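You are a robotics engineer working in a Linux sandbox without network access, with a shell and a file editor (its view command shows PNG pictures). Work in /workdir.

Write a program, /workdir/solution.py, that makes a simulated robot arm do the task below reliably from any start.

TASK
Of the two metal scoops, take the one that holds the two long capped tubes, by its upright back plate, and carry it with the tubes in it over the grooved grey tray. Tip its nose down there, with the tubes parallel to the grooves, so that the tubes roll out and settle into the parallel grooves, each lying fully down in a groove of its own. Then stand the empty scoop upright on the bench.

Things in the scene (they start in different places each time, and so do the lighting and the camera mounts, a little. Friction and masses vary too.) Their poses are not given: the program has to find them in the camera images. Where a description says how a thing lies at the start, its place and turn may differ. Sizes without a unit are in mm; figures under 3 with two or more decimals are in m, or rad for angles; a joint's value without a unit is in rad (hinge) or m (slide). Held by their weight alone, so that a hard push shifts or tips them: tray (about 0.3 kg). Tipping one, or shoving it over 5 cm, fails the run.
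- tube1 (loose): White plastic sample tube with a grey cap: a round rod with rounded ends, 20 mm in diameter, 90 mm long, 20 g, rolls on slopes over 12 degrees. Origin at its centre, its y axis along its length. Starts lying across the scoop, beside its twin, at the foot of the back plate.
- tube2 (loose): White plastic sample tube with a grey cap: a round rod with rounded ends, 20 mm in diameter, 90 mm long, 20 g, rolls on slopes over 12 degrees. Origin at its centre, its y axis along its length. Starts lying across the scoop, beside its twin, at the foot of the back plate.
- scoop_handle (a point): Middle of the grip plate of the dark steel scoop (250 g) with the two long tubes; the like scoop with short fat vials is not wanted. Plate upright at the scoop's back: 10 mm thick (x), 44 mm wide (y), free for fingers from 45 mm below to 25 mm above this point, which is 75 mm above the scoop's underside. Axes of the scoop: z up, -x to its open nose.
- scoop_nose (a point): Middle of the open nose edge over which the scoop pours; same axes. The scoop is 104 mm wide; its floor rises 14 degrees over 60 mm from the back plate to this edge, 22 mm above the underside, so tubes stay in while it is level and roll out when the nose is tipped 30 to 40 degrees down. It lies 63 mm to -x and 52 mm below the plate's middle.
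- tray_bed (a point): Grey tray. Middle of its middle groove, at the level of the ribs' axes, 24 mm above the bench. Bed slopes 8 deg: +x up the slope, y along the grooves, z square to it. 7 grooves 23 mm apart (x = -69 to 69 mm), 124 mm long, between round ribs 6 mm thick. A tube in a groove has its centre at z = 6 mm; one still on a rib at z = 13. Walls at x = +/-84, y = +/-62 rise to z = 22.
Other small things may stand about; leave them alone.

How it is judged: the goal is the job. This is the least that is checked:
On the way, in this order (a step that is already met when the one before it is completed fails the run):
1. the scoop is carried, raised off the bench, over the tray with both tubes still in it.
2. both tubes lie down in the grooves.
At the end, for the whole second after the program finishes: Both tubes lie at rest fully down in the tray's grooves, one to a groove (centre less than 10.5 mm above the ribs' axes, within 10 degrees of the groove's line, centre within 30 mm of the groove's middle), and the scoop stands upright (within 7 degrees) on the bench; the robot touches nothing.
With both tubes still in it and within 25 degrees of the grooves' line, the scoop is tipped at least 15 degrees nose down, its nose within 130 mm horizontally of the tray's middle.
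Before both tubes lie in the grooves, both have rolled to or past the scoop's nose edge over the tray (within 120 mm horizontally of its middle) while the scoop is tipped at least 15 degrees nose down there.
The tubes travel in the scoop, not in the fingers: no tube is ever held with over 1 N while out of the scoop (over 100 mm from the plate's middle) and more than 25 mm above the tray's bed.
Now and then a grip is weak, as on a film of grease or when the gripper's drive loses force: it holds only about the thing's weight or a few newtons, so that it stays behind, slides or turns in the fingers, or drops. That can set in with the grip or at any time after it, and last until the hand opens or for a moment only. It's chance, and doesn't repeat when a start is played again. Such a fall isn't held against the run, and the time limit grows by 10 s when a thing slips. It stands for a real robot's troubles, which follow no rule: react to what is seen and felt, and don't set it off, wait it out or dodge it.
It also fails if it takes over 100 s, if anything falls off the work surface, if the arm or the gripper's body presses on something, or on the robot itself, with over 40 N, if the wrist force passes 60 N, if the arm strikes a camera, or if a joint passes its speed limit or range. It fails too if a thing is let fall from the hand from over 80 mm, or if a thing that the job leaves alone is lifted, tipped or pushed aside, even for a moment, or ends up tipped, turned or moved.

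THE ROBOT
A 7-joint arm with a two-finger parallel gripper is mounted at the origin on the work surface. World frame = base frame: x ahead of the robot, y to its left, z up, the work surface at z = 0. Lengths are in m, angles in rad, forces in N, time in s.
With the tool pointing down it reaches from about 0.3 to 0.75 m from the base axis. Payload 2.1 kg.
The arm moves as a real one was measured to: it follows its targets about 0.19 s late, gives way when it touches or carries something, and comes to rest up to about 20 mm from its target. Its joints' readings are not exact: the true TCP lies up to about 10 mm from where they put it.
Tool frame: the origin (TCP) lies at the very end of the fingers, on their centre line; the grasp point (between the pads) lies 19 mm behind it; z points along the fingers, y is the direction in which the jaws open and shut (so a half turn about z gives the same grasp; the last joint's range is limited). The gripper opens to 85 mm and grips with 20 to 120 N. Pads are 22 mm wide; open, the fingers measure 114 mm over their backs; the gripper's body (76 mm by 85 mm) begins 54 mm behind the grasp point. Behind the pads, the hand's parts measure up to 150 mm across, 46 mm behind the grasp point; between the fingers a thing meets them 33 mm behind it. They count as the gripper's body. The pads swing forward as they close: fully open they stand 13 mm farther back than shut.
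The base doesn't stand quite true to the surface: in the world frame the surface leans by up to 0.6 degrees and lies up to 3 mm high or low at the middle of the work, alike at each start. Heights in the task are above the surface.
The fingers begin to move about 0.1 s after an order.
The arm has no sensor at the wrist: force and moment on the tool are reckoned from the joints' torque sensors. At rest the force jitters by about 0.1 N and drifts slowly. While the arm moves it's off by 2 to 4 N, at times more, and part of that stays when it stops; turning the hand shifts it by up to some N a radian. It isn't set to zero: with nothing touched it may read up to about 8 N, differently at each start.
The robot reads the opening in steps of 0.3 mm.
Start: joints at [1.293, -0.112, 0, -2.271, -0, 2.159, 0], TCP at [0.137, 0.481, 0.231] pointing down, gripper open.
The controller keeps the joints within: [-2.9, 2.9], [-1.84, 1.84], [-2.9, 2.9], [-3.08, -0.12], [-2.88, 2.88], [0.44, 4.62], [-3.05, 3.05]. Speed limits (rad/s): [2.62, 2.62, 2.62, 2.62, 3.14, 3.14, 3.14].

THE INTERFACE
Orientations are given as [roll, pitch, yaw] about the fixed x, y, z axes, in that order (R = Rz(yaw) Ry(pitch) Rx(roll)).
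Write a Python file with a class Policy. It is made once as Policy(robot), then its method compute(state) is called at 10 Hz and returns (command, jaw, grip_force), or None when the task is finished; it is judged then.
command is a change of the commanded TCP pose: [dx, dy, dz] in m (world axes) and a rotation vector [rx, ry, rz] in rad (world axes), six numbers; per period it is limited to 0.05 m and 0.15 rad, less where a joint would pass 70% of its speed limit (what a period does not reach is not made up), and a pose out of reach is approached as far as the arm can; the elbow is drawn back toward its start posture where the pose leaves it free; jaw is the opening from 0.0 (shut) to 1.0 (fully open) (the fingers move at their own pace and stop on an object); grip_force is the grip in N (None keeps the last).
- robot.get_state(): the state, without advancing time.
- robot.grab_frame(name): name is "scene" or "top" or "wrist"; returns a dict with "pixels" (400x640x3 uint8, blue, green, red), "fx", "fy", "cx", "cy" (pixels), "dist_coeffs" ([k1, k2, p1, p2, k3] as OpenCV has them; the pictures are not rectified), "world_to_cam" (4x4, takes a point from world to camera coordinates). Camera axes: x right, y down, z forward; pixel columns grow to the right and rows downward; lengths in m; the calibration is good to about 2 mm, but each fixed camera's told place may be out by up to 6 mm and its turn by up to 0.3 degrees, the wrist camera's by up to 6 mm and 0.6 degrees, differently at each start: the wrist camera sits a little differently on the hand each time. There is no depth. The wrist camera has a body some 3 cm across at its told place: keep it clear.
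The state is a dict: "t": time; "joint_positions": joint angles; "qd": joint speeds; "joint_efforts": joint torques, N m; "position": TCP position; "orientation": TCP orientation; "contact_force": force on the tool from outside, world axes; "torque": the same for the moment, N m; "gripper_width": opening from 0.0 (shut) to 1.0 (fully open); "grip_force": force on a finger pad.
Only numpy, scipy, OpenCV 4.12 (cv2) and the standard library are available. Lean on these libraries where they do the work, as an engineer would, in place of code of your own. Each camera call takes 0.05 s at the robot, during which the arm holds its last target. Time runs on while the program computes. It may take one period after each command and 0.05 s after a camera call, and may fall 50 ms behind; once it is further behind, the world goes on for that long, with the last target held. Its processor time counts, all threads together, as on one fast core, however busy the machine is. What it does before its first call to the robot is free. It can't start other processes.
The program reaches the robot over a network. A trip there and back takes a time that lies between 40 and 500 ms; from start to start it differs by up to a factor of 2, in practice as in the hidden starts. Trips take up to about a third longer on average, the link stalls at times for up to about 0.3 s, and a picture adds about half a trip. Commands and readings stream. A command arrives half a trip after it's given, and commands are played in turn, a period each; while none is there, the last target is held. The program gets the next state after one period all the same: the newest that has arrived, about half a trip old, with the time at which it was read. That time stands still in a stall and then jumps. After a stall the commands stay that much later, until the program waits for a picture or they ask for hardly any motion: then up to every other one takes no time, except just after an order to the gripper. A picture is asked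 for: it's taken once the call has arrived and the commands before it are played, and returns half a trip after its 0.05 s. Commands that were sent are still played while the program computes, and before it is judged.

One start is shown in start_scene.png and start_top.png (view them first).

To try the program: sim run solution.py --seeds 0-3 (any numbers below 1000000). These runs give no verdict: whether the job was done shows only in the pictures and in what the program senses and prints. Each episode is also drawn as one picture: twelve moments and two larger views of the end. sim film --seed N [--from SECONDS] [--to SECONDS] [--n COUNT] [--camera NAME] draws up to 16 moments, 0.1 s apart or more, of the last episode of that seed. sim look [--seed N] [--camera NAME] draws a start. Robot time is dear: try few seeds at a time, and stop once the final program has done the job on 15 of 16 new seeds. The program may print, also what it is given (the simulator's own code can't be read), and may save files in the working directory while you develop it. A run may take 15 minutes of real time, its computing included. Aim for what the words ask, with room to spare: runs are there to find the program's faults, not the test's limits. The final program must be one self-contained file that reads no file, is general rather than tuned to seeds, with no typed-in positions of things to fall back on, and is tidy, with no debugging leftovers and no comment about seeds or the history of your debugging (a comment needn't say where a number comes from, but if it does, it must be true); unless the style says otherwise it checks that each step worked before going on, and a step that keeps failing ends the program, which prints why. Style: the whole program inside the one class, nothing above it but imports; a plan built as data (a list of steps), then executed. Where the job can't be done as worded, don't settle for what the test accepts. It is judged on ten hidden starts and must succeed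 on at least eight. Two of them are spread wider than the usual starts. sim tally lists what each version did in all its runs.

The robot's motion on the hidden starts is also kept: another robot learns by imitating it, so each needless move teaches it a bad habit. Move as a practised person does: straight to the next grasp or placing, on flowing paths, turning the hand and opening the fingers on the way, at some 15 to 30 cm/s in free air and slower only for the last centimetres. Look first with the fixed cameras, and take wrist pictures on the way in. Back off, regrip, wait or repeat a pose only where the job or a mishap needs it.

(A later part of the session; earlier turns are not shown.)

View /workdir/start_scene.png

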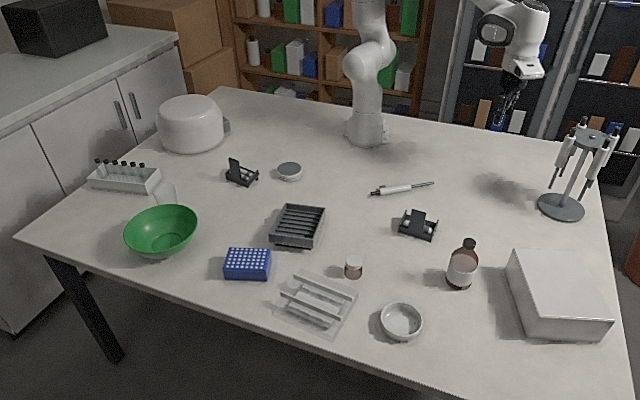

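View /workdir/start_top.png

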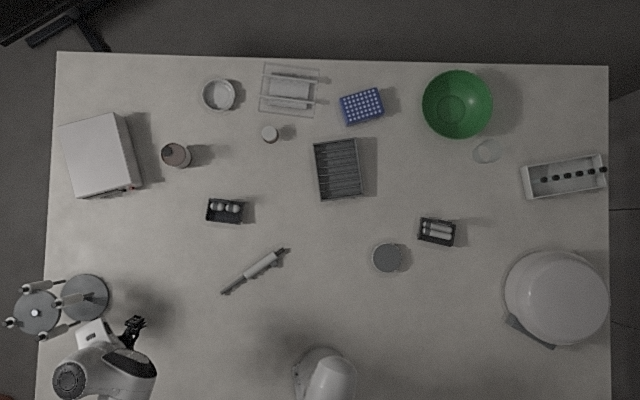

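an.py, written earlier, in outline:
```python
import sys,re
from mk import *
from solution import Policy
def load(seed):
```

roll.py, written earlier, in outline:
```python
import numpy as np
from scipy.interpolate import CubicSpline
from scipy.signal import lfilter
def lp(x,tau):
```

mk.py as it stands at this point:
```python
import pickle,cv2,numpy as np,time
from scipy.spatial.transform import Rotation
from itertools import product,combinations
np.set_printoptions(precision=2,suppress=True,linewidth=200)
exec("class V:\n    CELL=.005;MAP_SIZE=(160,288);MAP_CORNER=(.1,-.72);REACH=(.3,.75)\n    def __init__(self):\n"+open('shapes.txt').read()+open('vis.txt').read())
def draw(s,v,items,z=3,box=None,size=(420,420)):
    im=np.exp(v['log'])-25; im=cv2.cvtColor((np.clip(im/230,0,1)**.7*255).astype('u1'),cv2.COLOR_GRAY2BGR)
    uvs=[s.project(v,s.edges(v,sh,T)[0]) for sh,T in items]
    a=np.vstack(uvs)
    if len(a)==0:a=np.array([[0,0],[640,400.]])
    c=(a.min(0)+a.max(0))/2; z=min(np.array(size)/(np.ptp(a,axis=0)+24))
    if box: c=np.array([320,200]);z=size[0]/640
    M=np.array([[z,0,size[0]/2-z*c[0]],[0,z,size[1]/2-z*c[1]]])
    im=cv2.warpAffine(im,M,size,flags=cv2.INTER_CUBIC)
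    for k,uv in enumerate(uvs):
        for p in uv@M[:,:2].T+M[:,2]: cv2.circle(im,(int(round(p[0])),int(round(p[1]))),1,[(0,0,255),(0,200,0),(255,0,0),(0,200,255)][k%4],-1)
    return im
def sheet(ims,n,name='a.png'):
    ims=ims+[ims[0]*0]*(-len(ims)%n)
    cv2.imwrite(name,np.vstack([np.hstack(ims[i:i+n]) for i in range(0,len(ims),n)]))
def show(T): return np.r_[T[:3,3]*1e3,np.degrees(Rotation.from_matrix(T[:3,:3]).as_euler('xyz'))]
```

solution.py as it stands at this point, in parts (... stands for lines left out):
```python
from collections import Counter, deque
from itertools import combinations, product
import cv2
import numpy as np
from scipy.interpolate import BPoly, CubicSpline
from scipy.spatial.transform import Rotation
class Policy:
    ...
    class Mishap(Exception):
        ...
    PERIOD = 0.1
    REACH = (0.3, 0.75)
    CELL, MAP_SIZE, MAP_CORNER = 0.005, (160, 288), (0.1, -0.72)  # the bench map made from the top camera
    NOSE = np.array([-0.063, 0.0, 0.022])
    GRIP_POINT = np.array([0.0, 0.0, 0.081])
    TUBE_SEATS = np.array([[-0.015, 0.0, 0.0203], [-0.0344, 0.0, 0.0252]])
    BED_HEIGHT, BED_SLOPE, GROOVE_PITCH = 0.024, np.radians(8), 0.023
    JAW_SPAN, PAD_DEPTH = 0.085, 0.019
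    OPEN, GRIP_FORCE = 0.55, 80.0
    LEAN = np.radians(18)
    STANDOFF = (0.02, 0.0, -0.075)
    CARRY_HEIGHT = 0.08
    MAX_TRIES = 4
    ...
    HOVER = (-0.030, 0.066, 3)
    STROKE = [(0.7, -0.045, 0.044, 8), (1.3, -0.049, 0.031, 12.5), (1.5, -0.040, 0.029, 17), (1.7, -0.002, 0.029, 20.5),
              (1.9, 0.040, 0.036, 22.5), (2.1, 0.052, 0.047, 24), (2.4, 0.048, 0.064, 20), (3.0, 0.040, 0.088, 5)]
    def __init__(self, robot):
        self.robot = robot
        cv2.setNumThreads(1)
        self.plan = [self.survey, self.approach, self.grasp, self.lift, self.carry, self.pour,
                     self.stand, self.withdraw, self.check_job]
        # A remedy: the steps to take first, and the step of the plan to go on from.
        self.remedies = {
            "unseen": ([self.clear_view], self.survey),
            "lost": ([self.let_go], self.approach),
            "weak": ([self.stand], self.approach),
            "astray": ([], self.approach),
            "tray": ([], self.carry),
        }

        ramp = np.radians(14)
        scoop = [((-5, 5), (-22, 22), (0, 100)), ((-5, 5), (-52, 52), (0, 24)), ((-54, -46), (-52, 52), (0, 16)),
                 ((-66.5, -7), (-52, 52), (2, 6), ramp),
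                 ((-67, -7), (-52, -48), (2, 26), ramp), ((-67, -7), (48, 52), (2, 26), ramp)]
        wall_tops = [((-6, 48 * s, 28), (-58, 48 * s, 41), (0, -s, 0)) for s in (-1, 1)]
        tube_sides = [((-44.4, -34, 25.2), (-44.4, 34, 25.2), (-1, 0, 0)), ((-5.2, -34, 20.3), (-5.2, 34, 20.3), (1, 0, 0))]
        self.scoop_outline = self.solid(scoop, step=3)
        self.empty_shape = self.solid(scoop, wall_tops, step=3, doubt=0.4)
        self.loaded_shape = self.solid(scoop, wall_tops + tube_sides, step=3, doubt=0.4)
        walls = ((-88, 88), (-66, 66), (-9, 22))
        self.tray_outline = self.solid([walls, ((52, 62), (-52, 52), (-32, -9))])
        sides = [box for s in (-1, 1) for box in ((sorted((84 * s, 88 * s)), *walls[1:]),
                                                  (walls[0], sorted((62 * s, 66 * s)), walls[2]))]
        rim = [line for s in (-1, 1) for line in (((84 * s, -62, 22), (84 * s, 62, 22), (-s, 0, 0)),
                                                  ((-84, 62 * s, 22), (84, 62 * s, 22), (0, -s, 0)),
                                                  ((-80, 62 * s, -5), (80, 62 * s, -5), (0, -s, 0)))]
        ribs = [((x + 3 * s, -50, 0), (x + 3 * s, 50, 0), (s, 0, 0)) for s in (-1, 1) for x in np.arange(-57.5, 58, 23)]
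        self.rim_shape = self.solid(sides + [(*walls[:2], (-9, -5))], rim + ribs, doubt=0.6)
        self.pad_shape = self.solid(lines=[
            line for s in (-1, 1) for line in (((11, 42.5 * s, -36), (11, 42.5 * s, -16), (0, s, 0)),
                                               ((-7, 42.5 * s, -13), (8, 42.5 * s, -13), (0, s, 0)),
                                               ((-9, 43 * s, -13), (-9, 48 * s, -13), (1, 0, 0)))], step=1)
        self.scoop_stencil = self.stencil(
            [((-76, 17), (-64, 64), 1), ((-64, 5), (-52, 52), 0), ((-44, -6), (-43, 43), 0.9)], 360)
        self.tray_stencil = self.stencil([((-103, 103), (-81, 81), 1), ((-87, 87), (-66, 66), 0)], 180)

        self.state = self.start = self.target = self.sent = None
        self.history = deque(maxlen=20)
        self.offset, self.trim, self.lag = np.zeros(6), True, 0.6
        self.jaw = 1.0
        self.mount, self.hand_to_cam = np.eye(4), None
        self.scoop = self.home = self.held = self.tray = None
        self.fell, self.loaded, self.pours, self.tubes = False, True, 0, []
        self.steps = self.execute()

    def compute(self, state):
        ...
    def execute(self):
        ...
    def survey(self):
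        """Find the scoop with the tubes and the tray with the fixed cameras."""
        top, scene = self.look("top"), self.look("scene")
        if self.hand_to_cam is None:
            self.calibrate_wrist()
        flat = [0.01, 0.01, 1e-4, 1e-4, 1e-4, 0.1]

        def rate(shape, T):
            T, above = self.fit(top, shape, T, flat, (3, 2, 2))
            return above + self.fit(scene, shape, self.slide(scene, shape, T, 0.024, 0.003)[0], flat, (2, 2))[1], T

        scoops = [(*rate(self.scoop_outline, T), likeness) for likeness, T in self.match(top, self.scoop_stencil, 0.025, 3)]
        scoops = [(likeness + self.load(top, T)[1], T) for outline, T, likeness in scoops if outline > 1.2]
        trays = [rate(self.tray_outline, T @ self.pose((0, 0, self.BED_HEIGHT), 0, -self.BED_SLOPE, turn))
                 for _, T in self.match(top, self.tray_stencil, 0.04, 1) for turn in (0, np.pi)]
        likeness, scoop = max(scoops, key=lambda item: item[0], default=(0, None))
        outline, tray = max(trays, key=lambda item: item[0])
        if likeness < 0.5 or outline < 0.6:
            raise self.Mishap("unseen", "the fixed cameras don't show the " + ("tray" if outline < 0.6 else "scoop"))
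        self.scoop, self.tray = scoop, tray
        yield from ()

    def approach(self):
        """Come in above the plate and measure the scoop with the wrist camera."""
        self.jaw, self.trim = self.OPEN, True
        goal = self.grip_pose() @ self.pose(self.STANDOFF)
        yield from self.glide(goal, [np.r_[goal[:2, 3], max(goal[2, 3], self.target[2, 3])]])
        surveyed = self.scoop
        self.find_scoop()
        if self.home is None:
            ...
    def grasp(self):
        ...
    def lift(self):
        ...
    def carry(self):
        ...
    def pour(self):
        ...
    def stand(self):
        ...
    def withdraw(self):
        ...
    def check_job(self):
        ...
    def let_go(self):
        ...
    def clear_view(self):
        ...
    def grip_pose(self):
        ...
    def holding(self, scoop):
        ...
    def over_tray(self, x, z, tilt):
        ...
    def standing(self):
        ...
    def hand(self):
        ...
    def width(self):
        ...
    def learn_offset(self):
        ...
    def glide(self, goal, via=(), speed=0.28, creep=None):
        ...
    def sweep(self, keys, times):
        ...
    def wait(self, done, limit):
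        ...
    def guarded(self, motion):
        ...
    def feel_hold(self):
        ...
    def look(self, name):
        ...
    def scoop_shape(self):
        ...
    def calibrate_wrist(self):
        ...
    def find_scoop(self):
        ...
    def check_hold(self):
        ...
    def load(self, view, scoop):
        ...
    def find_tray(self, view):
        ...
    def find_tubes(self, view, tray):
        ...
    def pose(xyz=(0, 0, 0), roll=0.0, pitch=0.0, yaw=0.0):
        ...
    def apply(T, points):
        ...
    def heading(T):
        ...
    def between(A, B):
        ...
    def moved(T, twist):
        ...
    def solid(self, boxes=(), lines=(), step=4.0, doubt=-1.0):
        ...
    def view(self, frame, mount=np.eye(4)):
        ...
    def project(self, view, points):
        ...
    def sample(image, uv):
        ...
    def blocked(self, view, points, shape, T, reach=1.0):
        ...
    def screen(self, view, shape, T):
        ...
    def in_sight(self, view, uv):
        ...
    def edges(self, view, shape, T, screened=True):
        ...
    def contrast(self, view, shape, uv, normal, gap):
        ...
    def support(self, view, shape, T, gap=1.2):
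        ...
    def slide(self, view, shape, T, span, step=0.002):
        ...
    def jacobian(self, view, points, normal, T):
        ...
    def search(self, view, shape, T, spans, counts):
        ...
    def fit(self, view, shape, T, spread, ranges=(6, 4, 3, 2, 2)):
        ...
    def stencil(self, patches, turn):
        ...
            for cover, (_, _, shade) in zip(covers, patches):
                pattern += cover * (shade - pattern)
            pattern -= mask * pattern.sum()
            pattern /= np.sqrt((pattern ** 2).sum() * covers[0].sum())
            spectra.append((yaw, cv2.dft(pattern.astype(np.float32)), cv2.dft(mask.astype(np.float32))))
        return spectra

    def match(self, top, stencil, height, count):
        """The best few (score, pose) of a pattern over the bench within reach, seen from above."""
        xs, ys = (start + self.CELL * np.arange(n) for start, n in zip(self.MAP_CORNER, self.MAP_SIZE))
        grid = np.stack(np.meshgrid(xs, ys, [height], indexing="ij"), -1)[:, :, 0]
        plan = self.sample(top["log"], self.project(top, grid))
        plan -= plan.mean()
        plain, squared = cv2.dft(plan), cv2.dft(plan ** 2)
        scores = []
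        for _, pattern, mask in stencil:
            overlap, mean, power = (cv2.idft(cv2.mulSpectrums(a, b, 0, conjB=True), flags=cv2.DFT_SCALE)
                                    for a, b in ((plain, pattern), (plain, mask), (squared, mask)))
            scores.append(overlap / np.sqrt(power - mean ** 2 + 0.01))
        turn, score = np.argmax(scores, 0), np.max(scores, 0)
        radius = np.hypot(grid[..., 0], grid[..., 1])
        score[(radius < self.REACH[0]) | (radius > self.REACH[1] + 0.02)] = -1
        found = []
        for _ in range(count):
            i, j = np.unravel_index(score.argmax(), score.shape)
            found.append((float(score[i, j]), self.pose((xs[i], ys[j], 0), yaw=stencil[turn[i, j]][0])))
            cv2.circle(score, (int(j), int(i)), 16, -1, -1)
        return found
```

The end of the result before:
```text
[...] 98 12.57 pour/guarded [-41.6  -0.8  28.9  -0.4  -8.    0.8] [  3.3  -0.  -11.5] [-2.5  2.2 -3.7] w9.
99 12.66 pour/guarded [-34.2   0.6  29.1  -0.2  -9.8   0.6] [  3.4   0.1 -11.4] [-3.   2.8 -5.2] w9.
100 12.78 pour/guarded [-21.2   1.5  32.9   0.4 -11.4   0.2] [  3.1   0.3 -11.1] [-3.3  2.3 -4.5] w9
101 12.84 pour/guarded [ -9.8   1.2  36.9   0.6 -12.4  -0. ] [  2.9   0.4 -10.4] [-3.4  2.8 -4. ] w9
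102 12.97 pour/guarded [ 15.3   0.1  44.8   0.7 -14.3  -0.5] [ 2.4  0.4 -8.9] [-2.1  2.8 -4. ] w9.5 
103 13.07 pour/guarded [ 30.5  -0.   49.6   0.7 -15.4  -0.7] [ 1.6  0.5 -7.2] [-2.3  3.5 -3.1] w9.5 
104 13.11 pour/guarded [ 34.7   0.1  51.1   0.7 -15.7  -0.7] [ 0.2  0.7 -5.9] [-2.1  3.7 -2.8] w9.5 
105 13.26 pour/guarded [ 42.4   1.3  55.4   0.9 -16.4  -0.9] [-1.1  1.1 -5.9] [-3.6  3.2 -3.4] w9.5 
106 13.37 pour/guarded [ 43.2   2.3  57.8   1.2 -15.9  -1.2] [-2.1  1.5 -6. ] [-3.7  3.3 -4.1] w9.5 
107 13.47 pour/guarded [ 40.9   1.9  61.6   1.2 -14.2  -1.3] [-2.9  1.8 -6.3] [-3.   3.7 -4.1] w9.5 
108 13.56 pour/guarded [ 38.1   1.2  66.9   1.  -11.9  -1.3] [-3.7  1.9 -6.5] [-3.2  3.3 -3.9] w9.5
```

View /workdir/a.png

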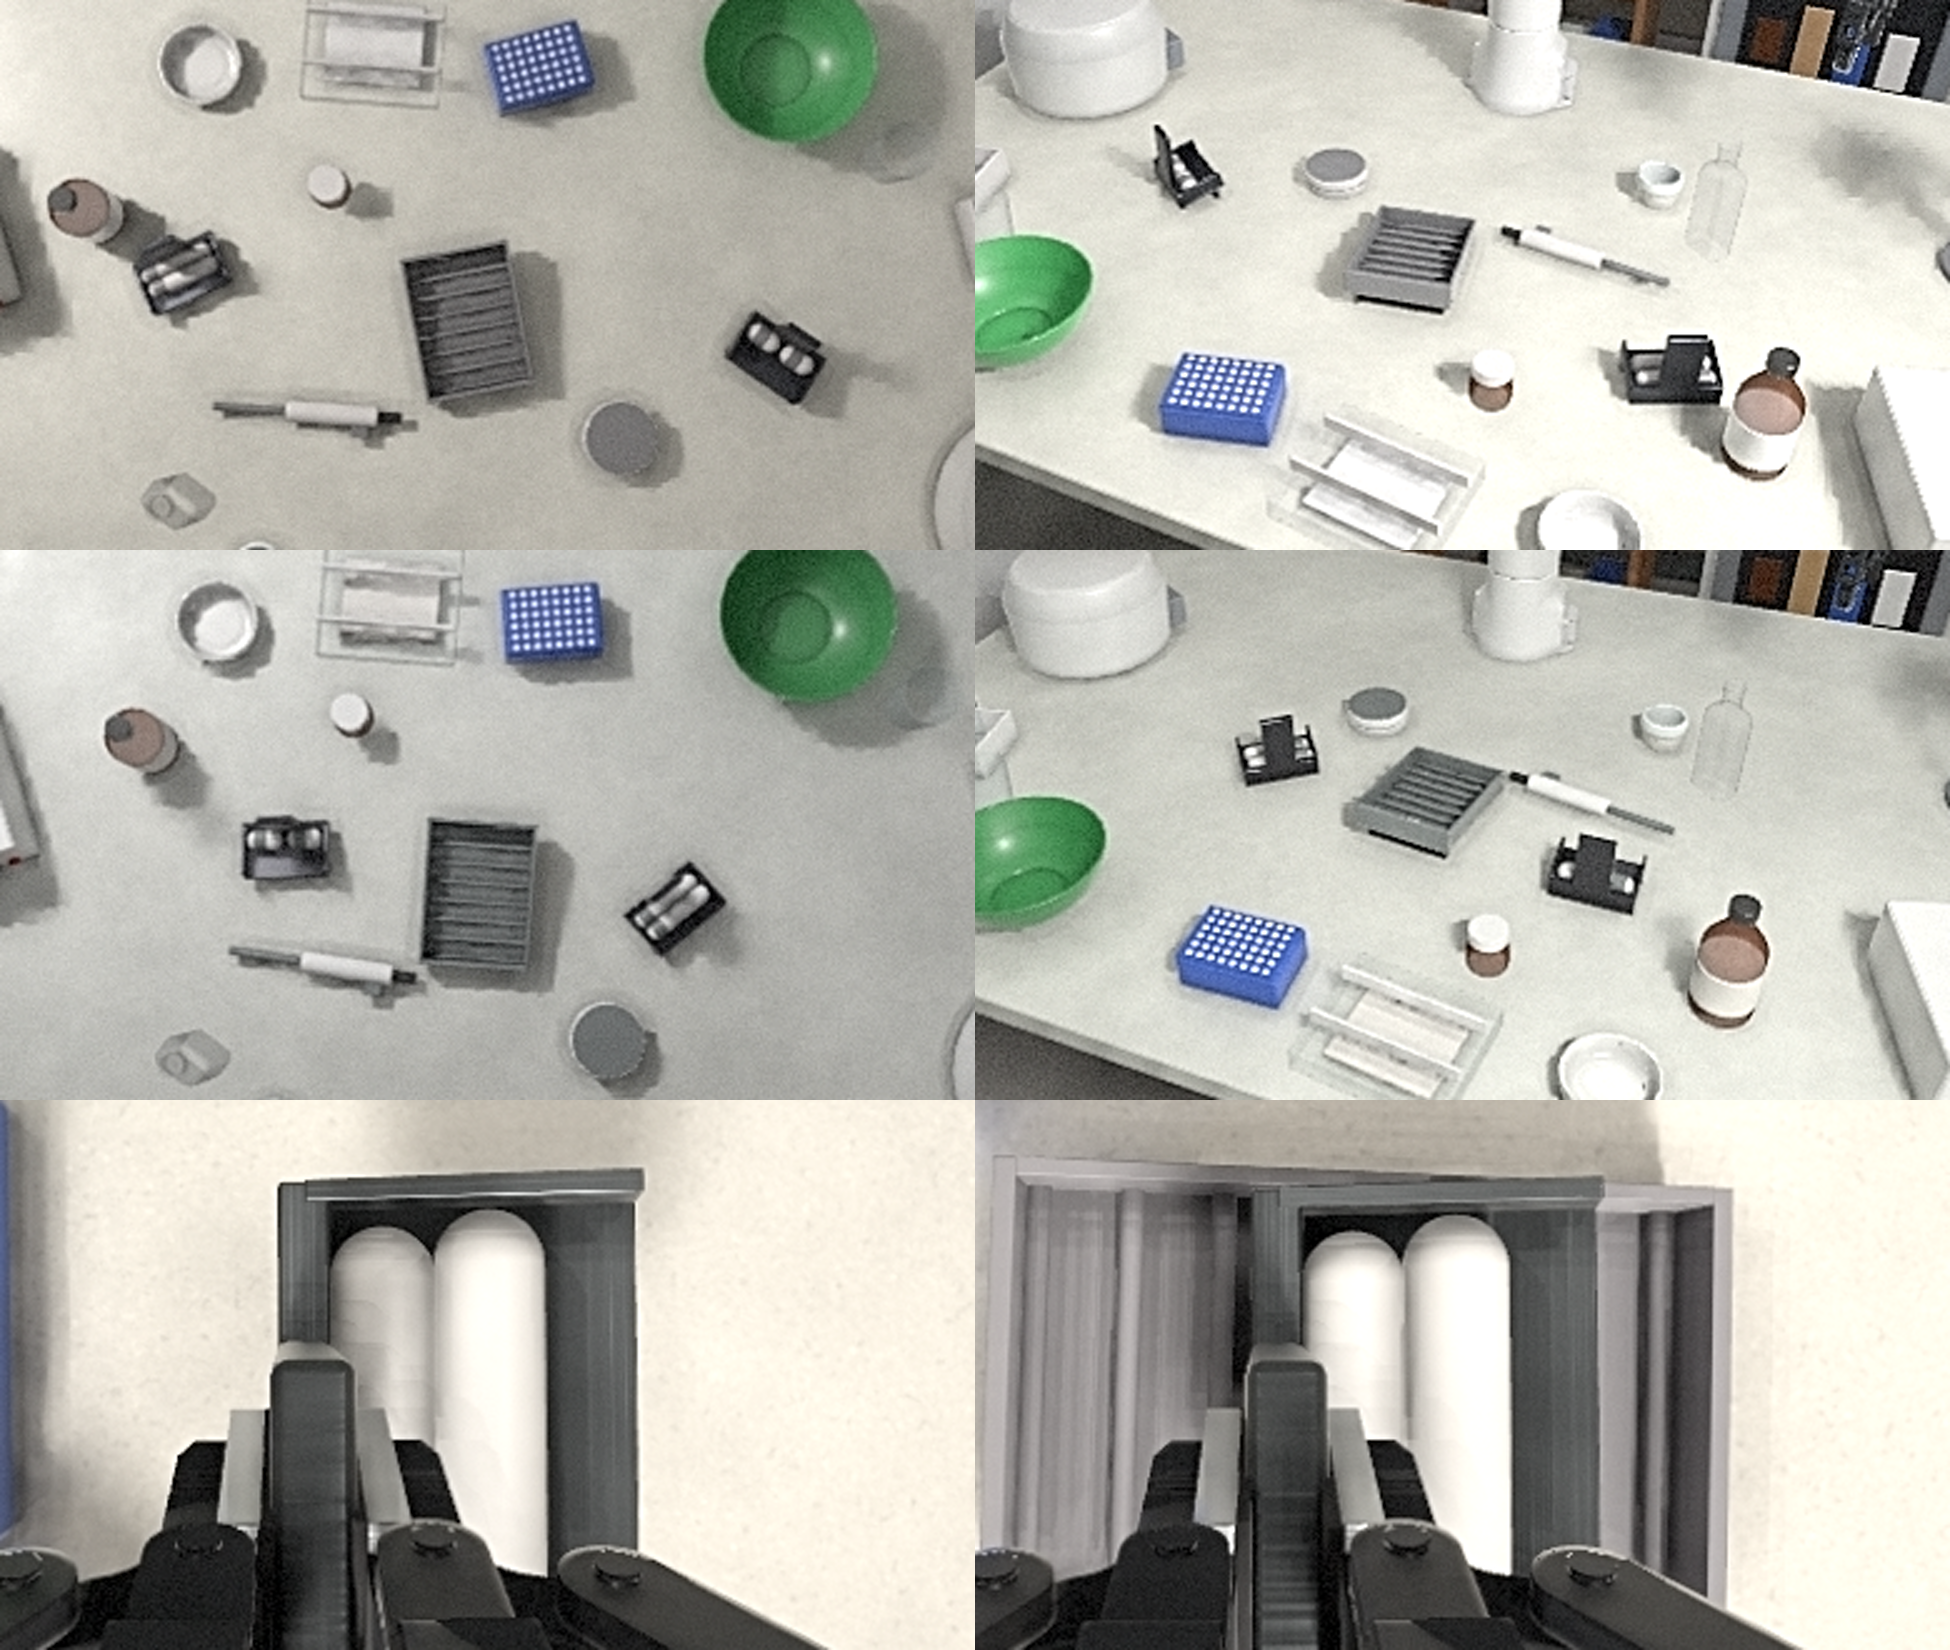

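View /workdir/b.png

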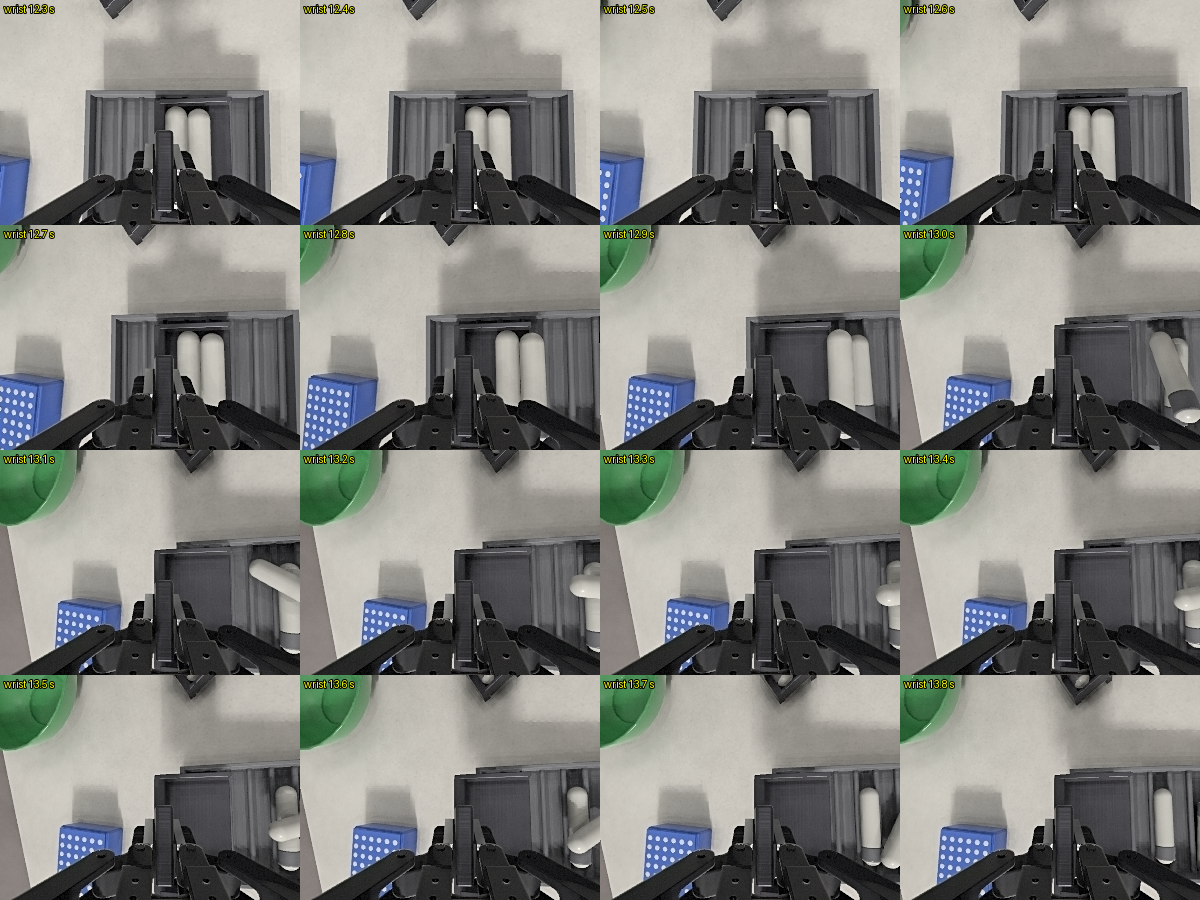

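```bash
cd /workdir; for s in 10 11 12; do python3 an.py t $s | grep -E "lift/g|carry/g" | awk '{printf "%s%s ", $(NF-1),$NF}' | sed 's/w//g'; echo; done
cat > roll.py <<'E'
import numpy as np
from scipy.interpolate import CubicSpline
from scipy.signal import lfilter
from scipy.optimize import differential_evolution
dt=.004
def lp(x,tau):
    a=np.exp(-dt/tau); return lfilter([1-a],[1,-a],x-x[0])+x[0]
def sim(K,th,xl):
    K=np.array(K,float);t=np.arange(0,K[-1,0]+.4,dt);c=CubicSpline(K[:,0],K[:,1:],bc_type='clamped')(np.minimum(t,K[-1,0]))
    x=lp(lp(c[:,0],.07),.06+xl)/1e3;a=lp(lp(c[:,1],.07),.06)
    u=np.gradient(x,dt);ax=np.gradient(u,dt);acc=.69*(9.81*np.sin(np.radians(a-th))+ax)
    v=np.cumsum(acc)*dt;v-=np.minimum.accumulate(np.minimum(v,0));s=np.cumsum(v)*dt;out=[]
    for D in(.028,.048):
        if s[-1]<D: return None
        T=np.interp(D,s+1e-12*t,t);f=lambda y,d=0:np.interp(T+d,t,y);v0=f(v)
        c=min(1,(v0**2/.098+1.38)/2.38);v1=max(v0,np.sqrt(.098*c));tp=.01*np.arccos(c)/((v0+v1)/2);vz=v1*np.sqrt(1-c*c)
        tf=(-vz+np.sqrt(vz*vz+19.6*(.022+.01*c)))/9.8
        out.append((f(x)*1e3,f(a),v0,f(u),(f(x,tp)-.01*np.sqrt(1-c*c)-(v1*c-f(u,tp))*tf)*1e3))
    return out,np.abs(ax).max()
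cases=[(th,xl) for th in(13.5,15,16.5) for xl in(.03,.1)]
def rep(K):
  for c in cases:
    o,a=sim(K,*c);print(c,[np.round(r,2).tolist() for r in o],'sep %.0f'%(o[1][4]-o[0][4]),round(a,2))
rep([(0,-30,3),(0.7,-45,8),(1.3,-49,12.5),(1.5,-40,17),(1.7,-2,20.5),(1.9,40,22.5),(2.1,52,24),(2.4,48,20)])
def mk(p): return [(0,-72,p[0])]+[(.2*(i+1),-72+np.sum(p[1:2+i]),p[7+i]) for i in range(6)]
def cost(p):
    K=mk(p);J=[];pen=max(0,K[-1][1]-55)
    for c in cases:
        r=sim(K,*c)
        if r is None: return 1e3
        o,a=r;J.append(o[1][4]-o[0][4]);pen+=4*max(0,17.3+(c[0]-14.5)*(c[0]<14.5)*0-min(o[0][1],o[1][1]))+max(0,-48-o[0][4])+.15*max(0,o[1][0]-5)+8*max(0,a-.9)
    return -min(J)*.5-np.mean(J)*.5+pen+.03*np.sum(np.diff([k[2] for k in K],2)**2)
if __name__=='__main__':
  r=differential_evolution(cost,[(4,10)]+[(0,50)]*6+[(6,24)]*6,maxiter=120,popsize=8,seed=0,polish=False);K=mk(r.x);print(np.round(K,1),r.fun);rep(K)
E
time python3 roll.py
```

```text
8.9g80 8.9g80 8.9g80 8.9g80 8.9g80 8.9g80 8.9g80 8.9g80 8.9g79 8.9g79 8.9g79 8.9g79 8.9g79 8.9g79 8.9g79 8.9g79 9.5g42 8.6g81 8.6g83 8.6g83 8.6g83 8.6g83 8.6g83 8.6g83 0.489.7] 0.989.6] 4.193.3] 
8.9g80 8.9g80 9.5g34 9.5g34 9.5g34 9.5g34 9.5g34 9.5g34 9.5g34 9.5g34 9.5g34 9.5g34 9.5g34 9.5g34 9.5g34 9.5g34 9.5g34 9.5g34 9.5g34 9.5g34 9.5g34 9.5g34 9.5g34 9.5g34 9.5g34 9.5g34 9.5g34 9.5g34 9.5g34 9.5g34 9.5g34 9.5g34 9.5g34 -0.789.7] -0.689.6] 5.290.7] 
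8.9g80 8.9g80 8.9g80 8.9g80 8.9g80 8.9g80 8.9g80 8.9g80 8.9g79 8.9g79 8.9g79 9.5g41 8.9g82 8.9g82 8.9g82 8.9g82 8.9g82 8.9g82 8.9g82 8.9g82 8.9g82 8.9g82 8.9g82 8.9g82 8.9g82 8.9g82 8.9g82 8.9g82 8.9g82 8.9g82 -0.490.2] -0.690.3] 5.192.4] 
(13.5, 0.03) [[-19.91, 19.31, 0.22, 0.18, -22.85], [-4.94, 20.38, 0.3, 0.21, -11.95]] sep 11 0.67
(13.5, 0.1) [[-24.3, 19.6, 0.22, 0.16, -29.48], [-11.31, 20.61, 0.3, 0.18, -20.47]] sep 9 0.56
(15, 0.03) [[-10.58, 20.02, 0.21, 0.2, -11.16], [6.78, 21.04, 0.26, 0.21, 2.0]] sep 13 0.67
(15, 0.1) [[-15.78, 20.3, 0.21, 0.17, -18.66], [-0.61, 21.26, 0.27, 0.19, -7.39]] sep 11 0.56
(16.5, 0.03) [[1.38, 20.74, 0.18, 0.21, 2.46], [21.21, 21.84, 0.22, 0.18, 16.67]] sep 14 0.67
(16.5, 0.1) [[-4.94, 21.0, 0.18, 0.19, -6.04], [12.43, 22.04, 0.23, 0.17, 6.65]] sep 13 0.56
[[  0.  -72.    6.5]
 [  0.2 -70.9   9.6]
 [  0.4 -64.9  13.2]
 [  0.6 -63.4  16.8]
 [  0.8 -22.1  17.7]
 [  1.   27.4  17.4]
 [  1.2  53.9  17.5]] -15.294714804220844
(13.5, 0.03) [[-41.46, 17.4, 0.22, 0.2, -43.19], [-24.85, 17.53, 0.28, 0.23, -28.91]] sep 14 0.9
(13.5, 0.1) [[-44.34, 17.47, 0.21, 0.17, -47.9], [-29.36, 17.53, 0.27, 0.2, -34.93]] sep 13 0.71
(15, 0.03) [[-32.84, 17.5, 0.2, 0.21, -31.28], [-12.25, 17.52, 0.24, 0.23, -12.43]] sep 19 0.9
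(15, 0.1) [[-35.29, 17.53, 0.19, 0.19, -35.48], [-16.23, 17.49, 0.23, 0.21, -17.84]] sep 18 0.71
(16.5, 0.03) [[-20.26, 17.53, 0.16, 0.23, -15.25], [7.29, 17.45, 0.17, 0.23, 10.16]] sep 25 0.9
(16.5, 0.1) [[-21.54, 17.51, 0.15, 0.21, -18.09], [4.79, 17.43, 0.16, 0.21, 6.04]] sep 24 0.71

real	0m34.279s
user	0m34.694s
sys	0m0.137s
```

```bash
cd /workdir; python3 - <<'E'
s=open('body.txt').read()
a=s.index('        flat = [0.01');b=s.index('        self.scoop, self.tray = scoop, tray')
s=s[:a]+'''        flat = [0.01, 0.01, 1e-4, 1e-4, 1e-4, 0.1]

        def rate(shape, T):
            """The pose seen from above, and how well the outline fits in both pictures (up to 2)."""
            T, above = self.fit(top, shape, self.slide(top, shape, T, 0.012, 0.003)[0], flat, (3, 2))
            beside, _ = self.slide(scene, shape, T, 0.027, 0.003)
            return T, above + self.fit(scene, shape, beside, flat, (2,))[1]

        bed = self.pose((0, 0, self.BED_HEIGHT), pitch=-self.BED_SLOPE)
        place = self.match(top, self.tray_stencil, 0.04, 1)[0]
        tray, fit = max((rate(self.tray_outline, T @ self.pose(yaw=turn) @ bed)
                         for T in place for turn in (0, np.pi)), key=lambda item: item[1])
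        if fit < 0.7:
            raise self.Mishap("unseen", "the fixed cameras don't show the tray")
        scoops = []
        for place in self.match(top, self.scoop_stencil, 0.025, 2, tray):
            T, fit = max((rate(self.scoop_outline, place[0] @ flip)
                          for flip in (np.eye(4), self.pose((-0.058, 0, 0), yaw=np.pi))), key=lambda item: item[1])
            self.dbg = getattr(self, "dbg", []) + [(fit, self.load(top, T), T)]
            if fit > 1.2:
                scoops.append((T, self.load(top, T).sum()))
        scoop, tubes = max(scoops, key=lambda item: item[1], default=(None, 0))
        if tubes < 0.15:
            raise self.Mishap("unseen", "the fixed cameras don't show the scoop with the tubes")
'''+s[b:]
open('body.txt','w').write(s)
s=open('vis.txt').read()
a=s.index('    def match(')
s=s[:a]+'''    def match(self, top, stencil, height, count, shun=None):
        """The best few places of a pattern on the bench within reach, away from the pose shun.

        Each is a pair of poses: the best heading, and the best one well across it.
        """
        xs, ys = (start + self.CELL * np.arange(n) for start, n in zip(self.MAP_CORNER, self.MAP_SIZE))
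        grid = np.stack(np.meshgrid(xs, ys, [height], indexing="ij"), -1)[:, :, 0]
        plan = self.sample(top["log"], self.project(top, grid))
        plan -= plan.mean()
        plain, squared = cv2.dft(plan), cv2.dft(plan ** 2)
        scores = []
        for _, pattern, mask in stencil:
            overlap, mean, power = (cv2.idft(cv2.mulSpectrums(a, b, 0, conjB=True), flags=cv2.DFT_SCALE)
                                    for a, b in ((plain, pattern), (plain, mask), (squared, mask)))
            scores.append(overlap / np.sqrt(power - mean ** 2 + 0.01))
        scores, yaws = np.array(scores), np.array([yaw for yaw, _, _ in stencil])

        def distance(point):
            return np.linalg.norm(grid[..., :2] - point[:2], axis=-1)

        def best(allowed):
            k, i, j = np.unravel_index(np.where(allowed, scores, -1).argmax(), scores.shape)
            return self.pose((xs[i], ys[j], 0), yaw=yaws[k])

        radius = distance(np.zeros(2))
        free = (radius > self.REACH[0]) & (radius < self.REACH[1] + 0.02)
        if shun is not None:
            free &= distance(shun[:3, 3]) > 0.11
        places = []
        for _ in range(count):
            T = best(free)
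            across = np.abs(np.sin(yaws - self.heading(T))) > 0.5
            places.append((T, best(across[:, None, None] & (distance(T[:3, 3]) < 0.05))))
            free &= distance(T[:3, 3]) > 0.09
        return places
'''
open('vis.txt','w').write(s)
s=open('shapes.txt').read().replace("((-44, -6), (-43, 43), 0.9)","((-44, -6), (-43, 43), 0.55)")
open('shapes.txt','w').write(s)
s=open('body.txt').read().replace("0.025, 2, tray","0.025, 3, tray");open('body.txt','w').write(s)
E
cat head.txt shapes.txt body.txt vis.txt > solution.py
cat > t7.py <<'E'
from an import *
import glob
seen=set();data=[]
for p in sorted(glob.glob('d/p*.pkl'))+sorted(glob.glob('d/r*.pkl'))+sorted(glob.glob('d/s*.pkl')):
    d=pickle.load(open(p,'rb'));fr={'top':d['top'],'scene':d['scene']} if isinstance(d,dict) else {'top':d[1][0][2],'scene':d[1][1][2]}
    key=round(fr['top']['world_to_cam'][0,3],7)
    if key in seen: continue
    seen.add(key);s.look=lambda n:s.view(fr[n]);s.hand_to_cam=1;s.dbg=[];t=time.time();log=[]
    if 'rate' in sys.argv:
        s.fit=lambda *a:(lambda r:(log.append((a[1] is s.tray_outline,r[1])),r)[1])(Policy.fit(s,*a))
    try: list(s.survey());r=(show(s.scoop)[[0,1,5]].round(),show(s.tray)[[0,1,5]].round())
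    except s.Mishap as e:r=e
    q=np.array([b for a,b in log if a]).reshape(-1,2).sum(1)
    print(p[2:8],'%.2f'%(time.time()-t),*r if isinstance(r,tuple) else (r,),np.sort(q)[::-1][:3],[(round(float(a),2),b.round(2)) for a,b,c in s.dbg])
E
python3 t7.py rate | sed 's/array//g; s/, dtype=float32//g'; python3 - <<'E'
from roll import *
rep([(0,-40,3),(.7,-58,7),(1.1,-62,11),(1.3,-63,14.3),(1.5,-60,17.6),(1.7,-22,18.3),(1.9,27,19.5),(2.1,50,22),(2.4,48,19)])
E
```

```text
p0.pkl 0.63 [ 566. -305.   13.] [458.  80. -16.] [1.11 0.99 0.99] [(1.93, ([0.25, 0.34])), (1.81, ([ 0.05, -0.87])), (0.74, ([0., 0.]))]
p1.pkl 0.56 [ 422. -303.   -0.] [585.  20.  15.] [1.65 1.41 0.96] [(1.94, ([0.01, 0.34])), (1.91, ([ 0.24, -0.28])), (1.1, ([-0.08,  0.  ]))]
p2.pkl 0.59 [ 506. -306.  -17.] [501.  82. -14.] [1.39 1.15 1.11] [(1.95, ([0.25, 0.32])), (1.89, ([ 0.04, -0.88])), (0.83, ([-0.  , -0.01]))]
p3.pkl 0.62 [ 582. -256.  -16.] [507. -20.   2.] [1.14 0.97 0.92] [(1.88, ([ 0.3 , -0.71])), (1.96, ([0.23, 0.33])), (0.84, ([-0.  , -0.05]))]
p4.pkl 0.59 [ 529. -243.  -24.] [515.  88. -15.] [1.32 1.14 1.05] [(1.86, ([0.23, 0.33])), (1.87, ([ 0.45, -0.5 ])), (0.93, ([-0.04, -0.  ]))]
p5.pkl 0.64 [526. 307.  11.] [611.  37.  -5.] [1.32 1.05 0.86] [(1.83, ([ 0.16, -0.26])), (1.84, ([0.22, 0.3 ])), (0.77, ([-0., -0.]))]
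p6.pkl 0.63 [474. 217. -22.] [582.  70.  -6.] [1.37 1.04 0.79] [(1.91, ([0.12, 0.41])), (1.94, ([ 0.39, -0.57])), (0.94, ([ 0.01, -0.01]))]
p7.pkl 0.58 [ 513. -333.   -3.] [633. -18.  -9.] [1.23 1.12 0.86] [(1.94, ([0.27, 0.33])), (1.82, ([ 0.08, -0.78])), (0.76, ([-0.01,  0.  ]))]
r00922 0.58 ('unseen', "the fixed cameras don't show the scoop with the tubes") [1.18 1.02 0.87] [(1.9, ([ 0.33, -0.66])), (0.94, ([-0.02, -0.06])), (0.73, ([-0.01, -0.  ]))]
r02636 0.59 [ 647. -216.  -18.] [589. 132.  -8.] [1.53 1.12 0.93] [(1.93, ([0.15, 0.27])), (0.81, ([ 0.  , -0.02])), (0.76, ([0., 0.]))]
r07460 0.66 [ 586. -290.  -13.] [516.  50. -11.] [1.41 0.97 0.84] [(1.94, ([0.1 , 0.37])), (0.85, ([-0.01,  0.  ])), (1.81, ([ 0.34, -0.49]))]
r15088 0.64 [564. 315. -35.] [530. -77. -16.] [1.49 1.28 1.11] [(1.91, ([ 0.33, -0.42])), (1.85, ([0.26, 0.31])), (0.89, ([-0., -0.]))]
r32049 0.57 ('unseen', "the fixed cameras don't show the scoop with the tubes") [1.18 1.04 0.86] [(1.86, ([ 0.29, -0.71])), (0.77, ([ 0.  , -0.04])), (0.81, ([-0.,  0.]))]
r70222 0.64 [ 475. -199.   38.] [473.  20.  -5.] [1.28 0.87 0.86] [(1.91, ([0.28, 0.34])), (0.89, ([-0.04, -0.06])), (0.66, ([-0.05, -0.  ]))]
r70640 0.60 [473. 211. -13.] [451.  25. -16.] [1.52 1.05 1.  ] [(1.91, ([ 0.28, -0.15])), (1.8, ([0.18, 0.41])), (0.81, ([-0.  , -0.01]))]
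r78380 0.61 [ 602. -158.   24.] [593.  27. -13.] [1.01 0.84 0.82] [(1.61, ([-0.14, -0.41])), (1.86, ([0.17, 0.34])), (0.71, ([-0.05, -0.  ]))]
r90260 0.62 [582. 186.  -8.] [453.  10.   9.] [1.27 1.06 1.05] [(1.93, ([ 0.11, -0.67])), (1.9, ([0.26, 0.32])), (0.78, ([-0.04, -0.01]))]
(13.5, 0.03) [[-19.91, 19.31, 0.22, 0.18, -22.85], [-4.94, 20.38, 0.3, 0.21, -11.95]] sep 11 0.67
(13.5, 0.1) [[-24.3, 19.6, 0.22, 0.16, -29.48], [-11.31, 20.61, 0.3, 0.18, -20.47]] sep 9 0.56
(15, 0.03) [[-10.58, 20.02, 0.21, 0.2, -11.16], [6.78, 21.04, 0.26, 0.21, 2.0]] sep 13 0.67
(15, 0.1) [[-15.78, 20.3, 0.21, 0.17, -18.66], [-0.61, 21.26, 0.27, 0.19, -7.39]] sep 11 0.56
(16.5, 0.03) [[1.38, 20.74, 0.18, 0.21, 2.46], [21.21, 21.84, 0.22, 0.18, 16.67]] sep 14 0.67
(16.5, 0.1) [[-4.94, 21.0, 0.18, 0.19, -6.04], [12.43, 22.04, 0.23, 0.17, 6.65]] sep 13 0.56
(13.5, 0.03) [[-45.72, 17.92, 0.23, 0.16, -50.33], [-31.77, 18.18, 0.3, 0.21, -38.78]] sep 12 0.8
(13.5, 0.1) [[-48.22, 18.0, 0.22, 0.13, -54.77], [-36.02, 18.26, 0.29, 0.18, -44.63]] sep 10 0.66
(15, 0.03) [[-37.55, 18.09, 0.21, 0.19, -38.48], [-19.93, 18.37, 0.26, 0.23, -22.6]] sep 16 0.8
(15, 0.1) [[-40.15, 18.18, 0.2, 0.17, -43.02], [-24.28, 18.51, 0.26, 0.2, -28.69]] sep 14 0.66
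(16.5, 0.03) [[-26.42, 18.27, 0.18, 0.22, -23.6], [-3.64, 18.75, 0.21, 0.23, -3.0]] sep 21 0.8
(16.5, 0.1) [[-28.79, 18.4, 0.17, 0.19, -27.91], [-7.91, 19.06, 0.21, 0.2, -9.07]] sep 19 0.66
```

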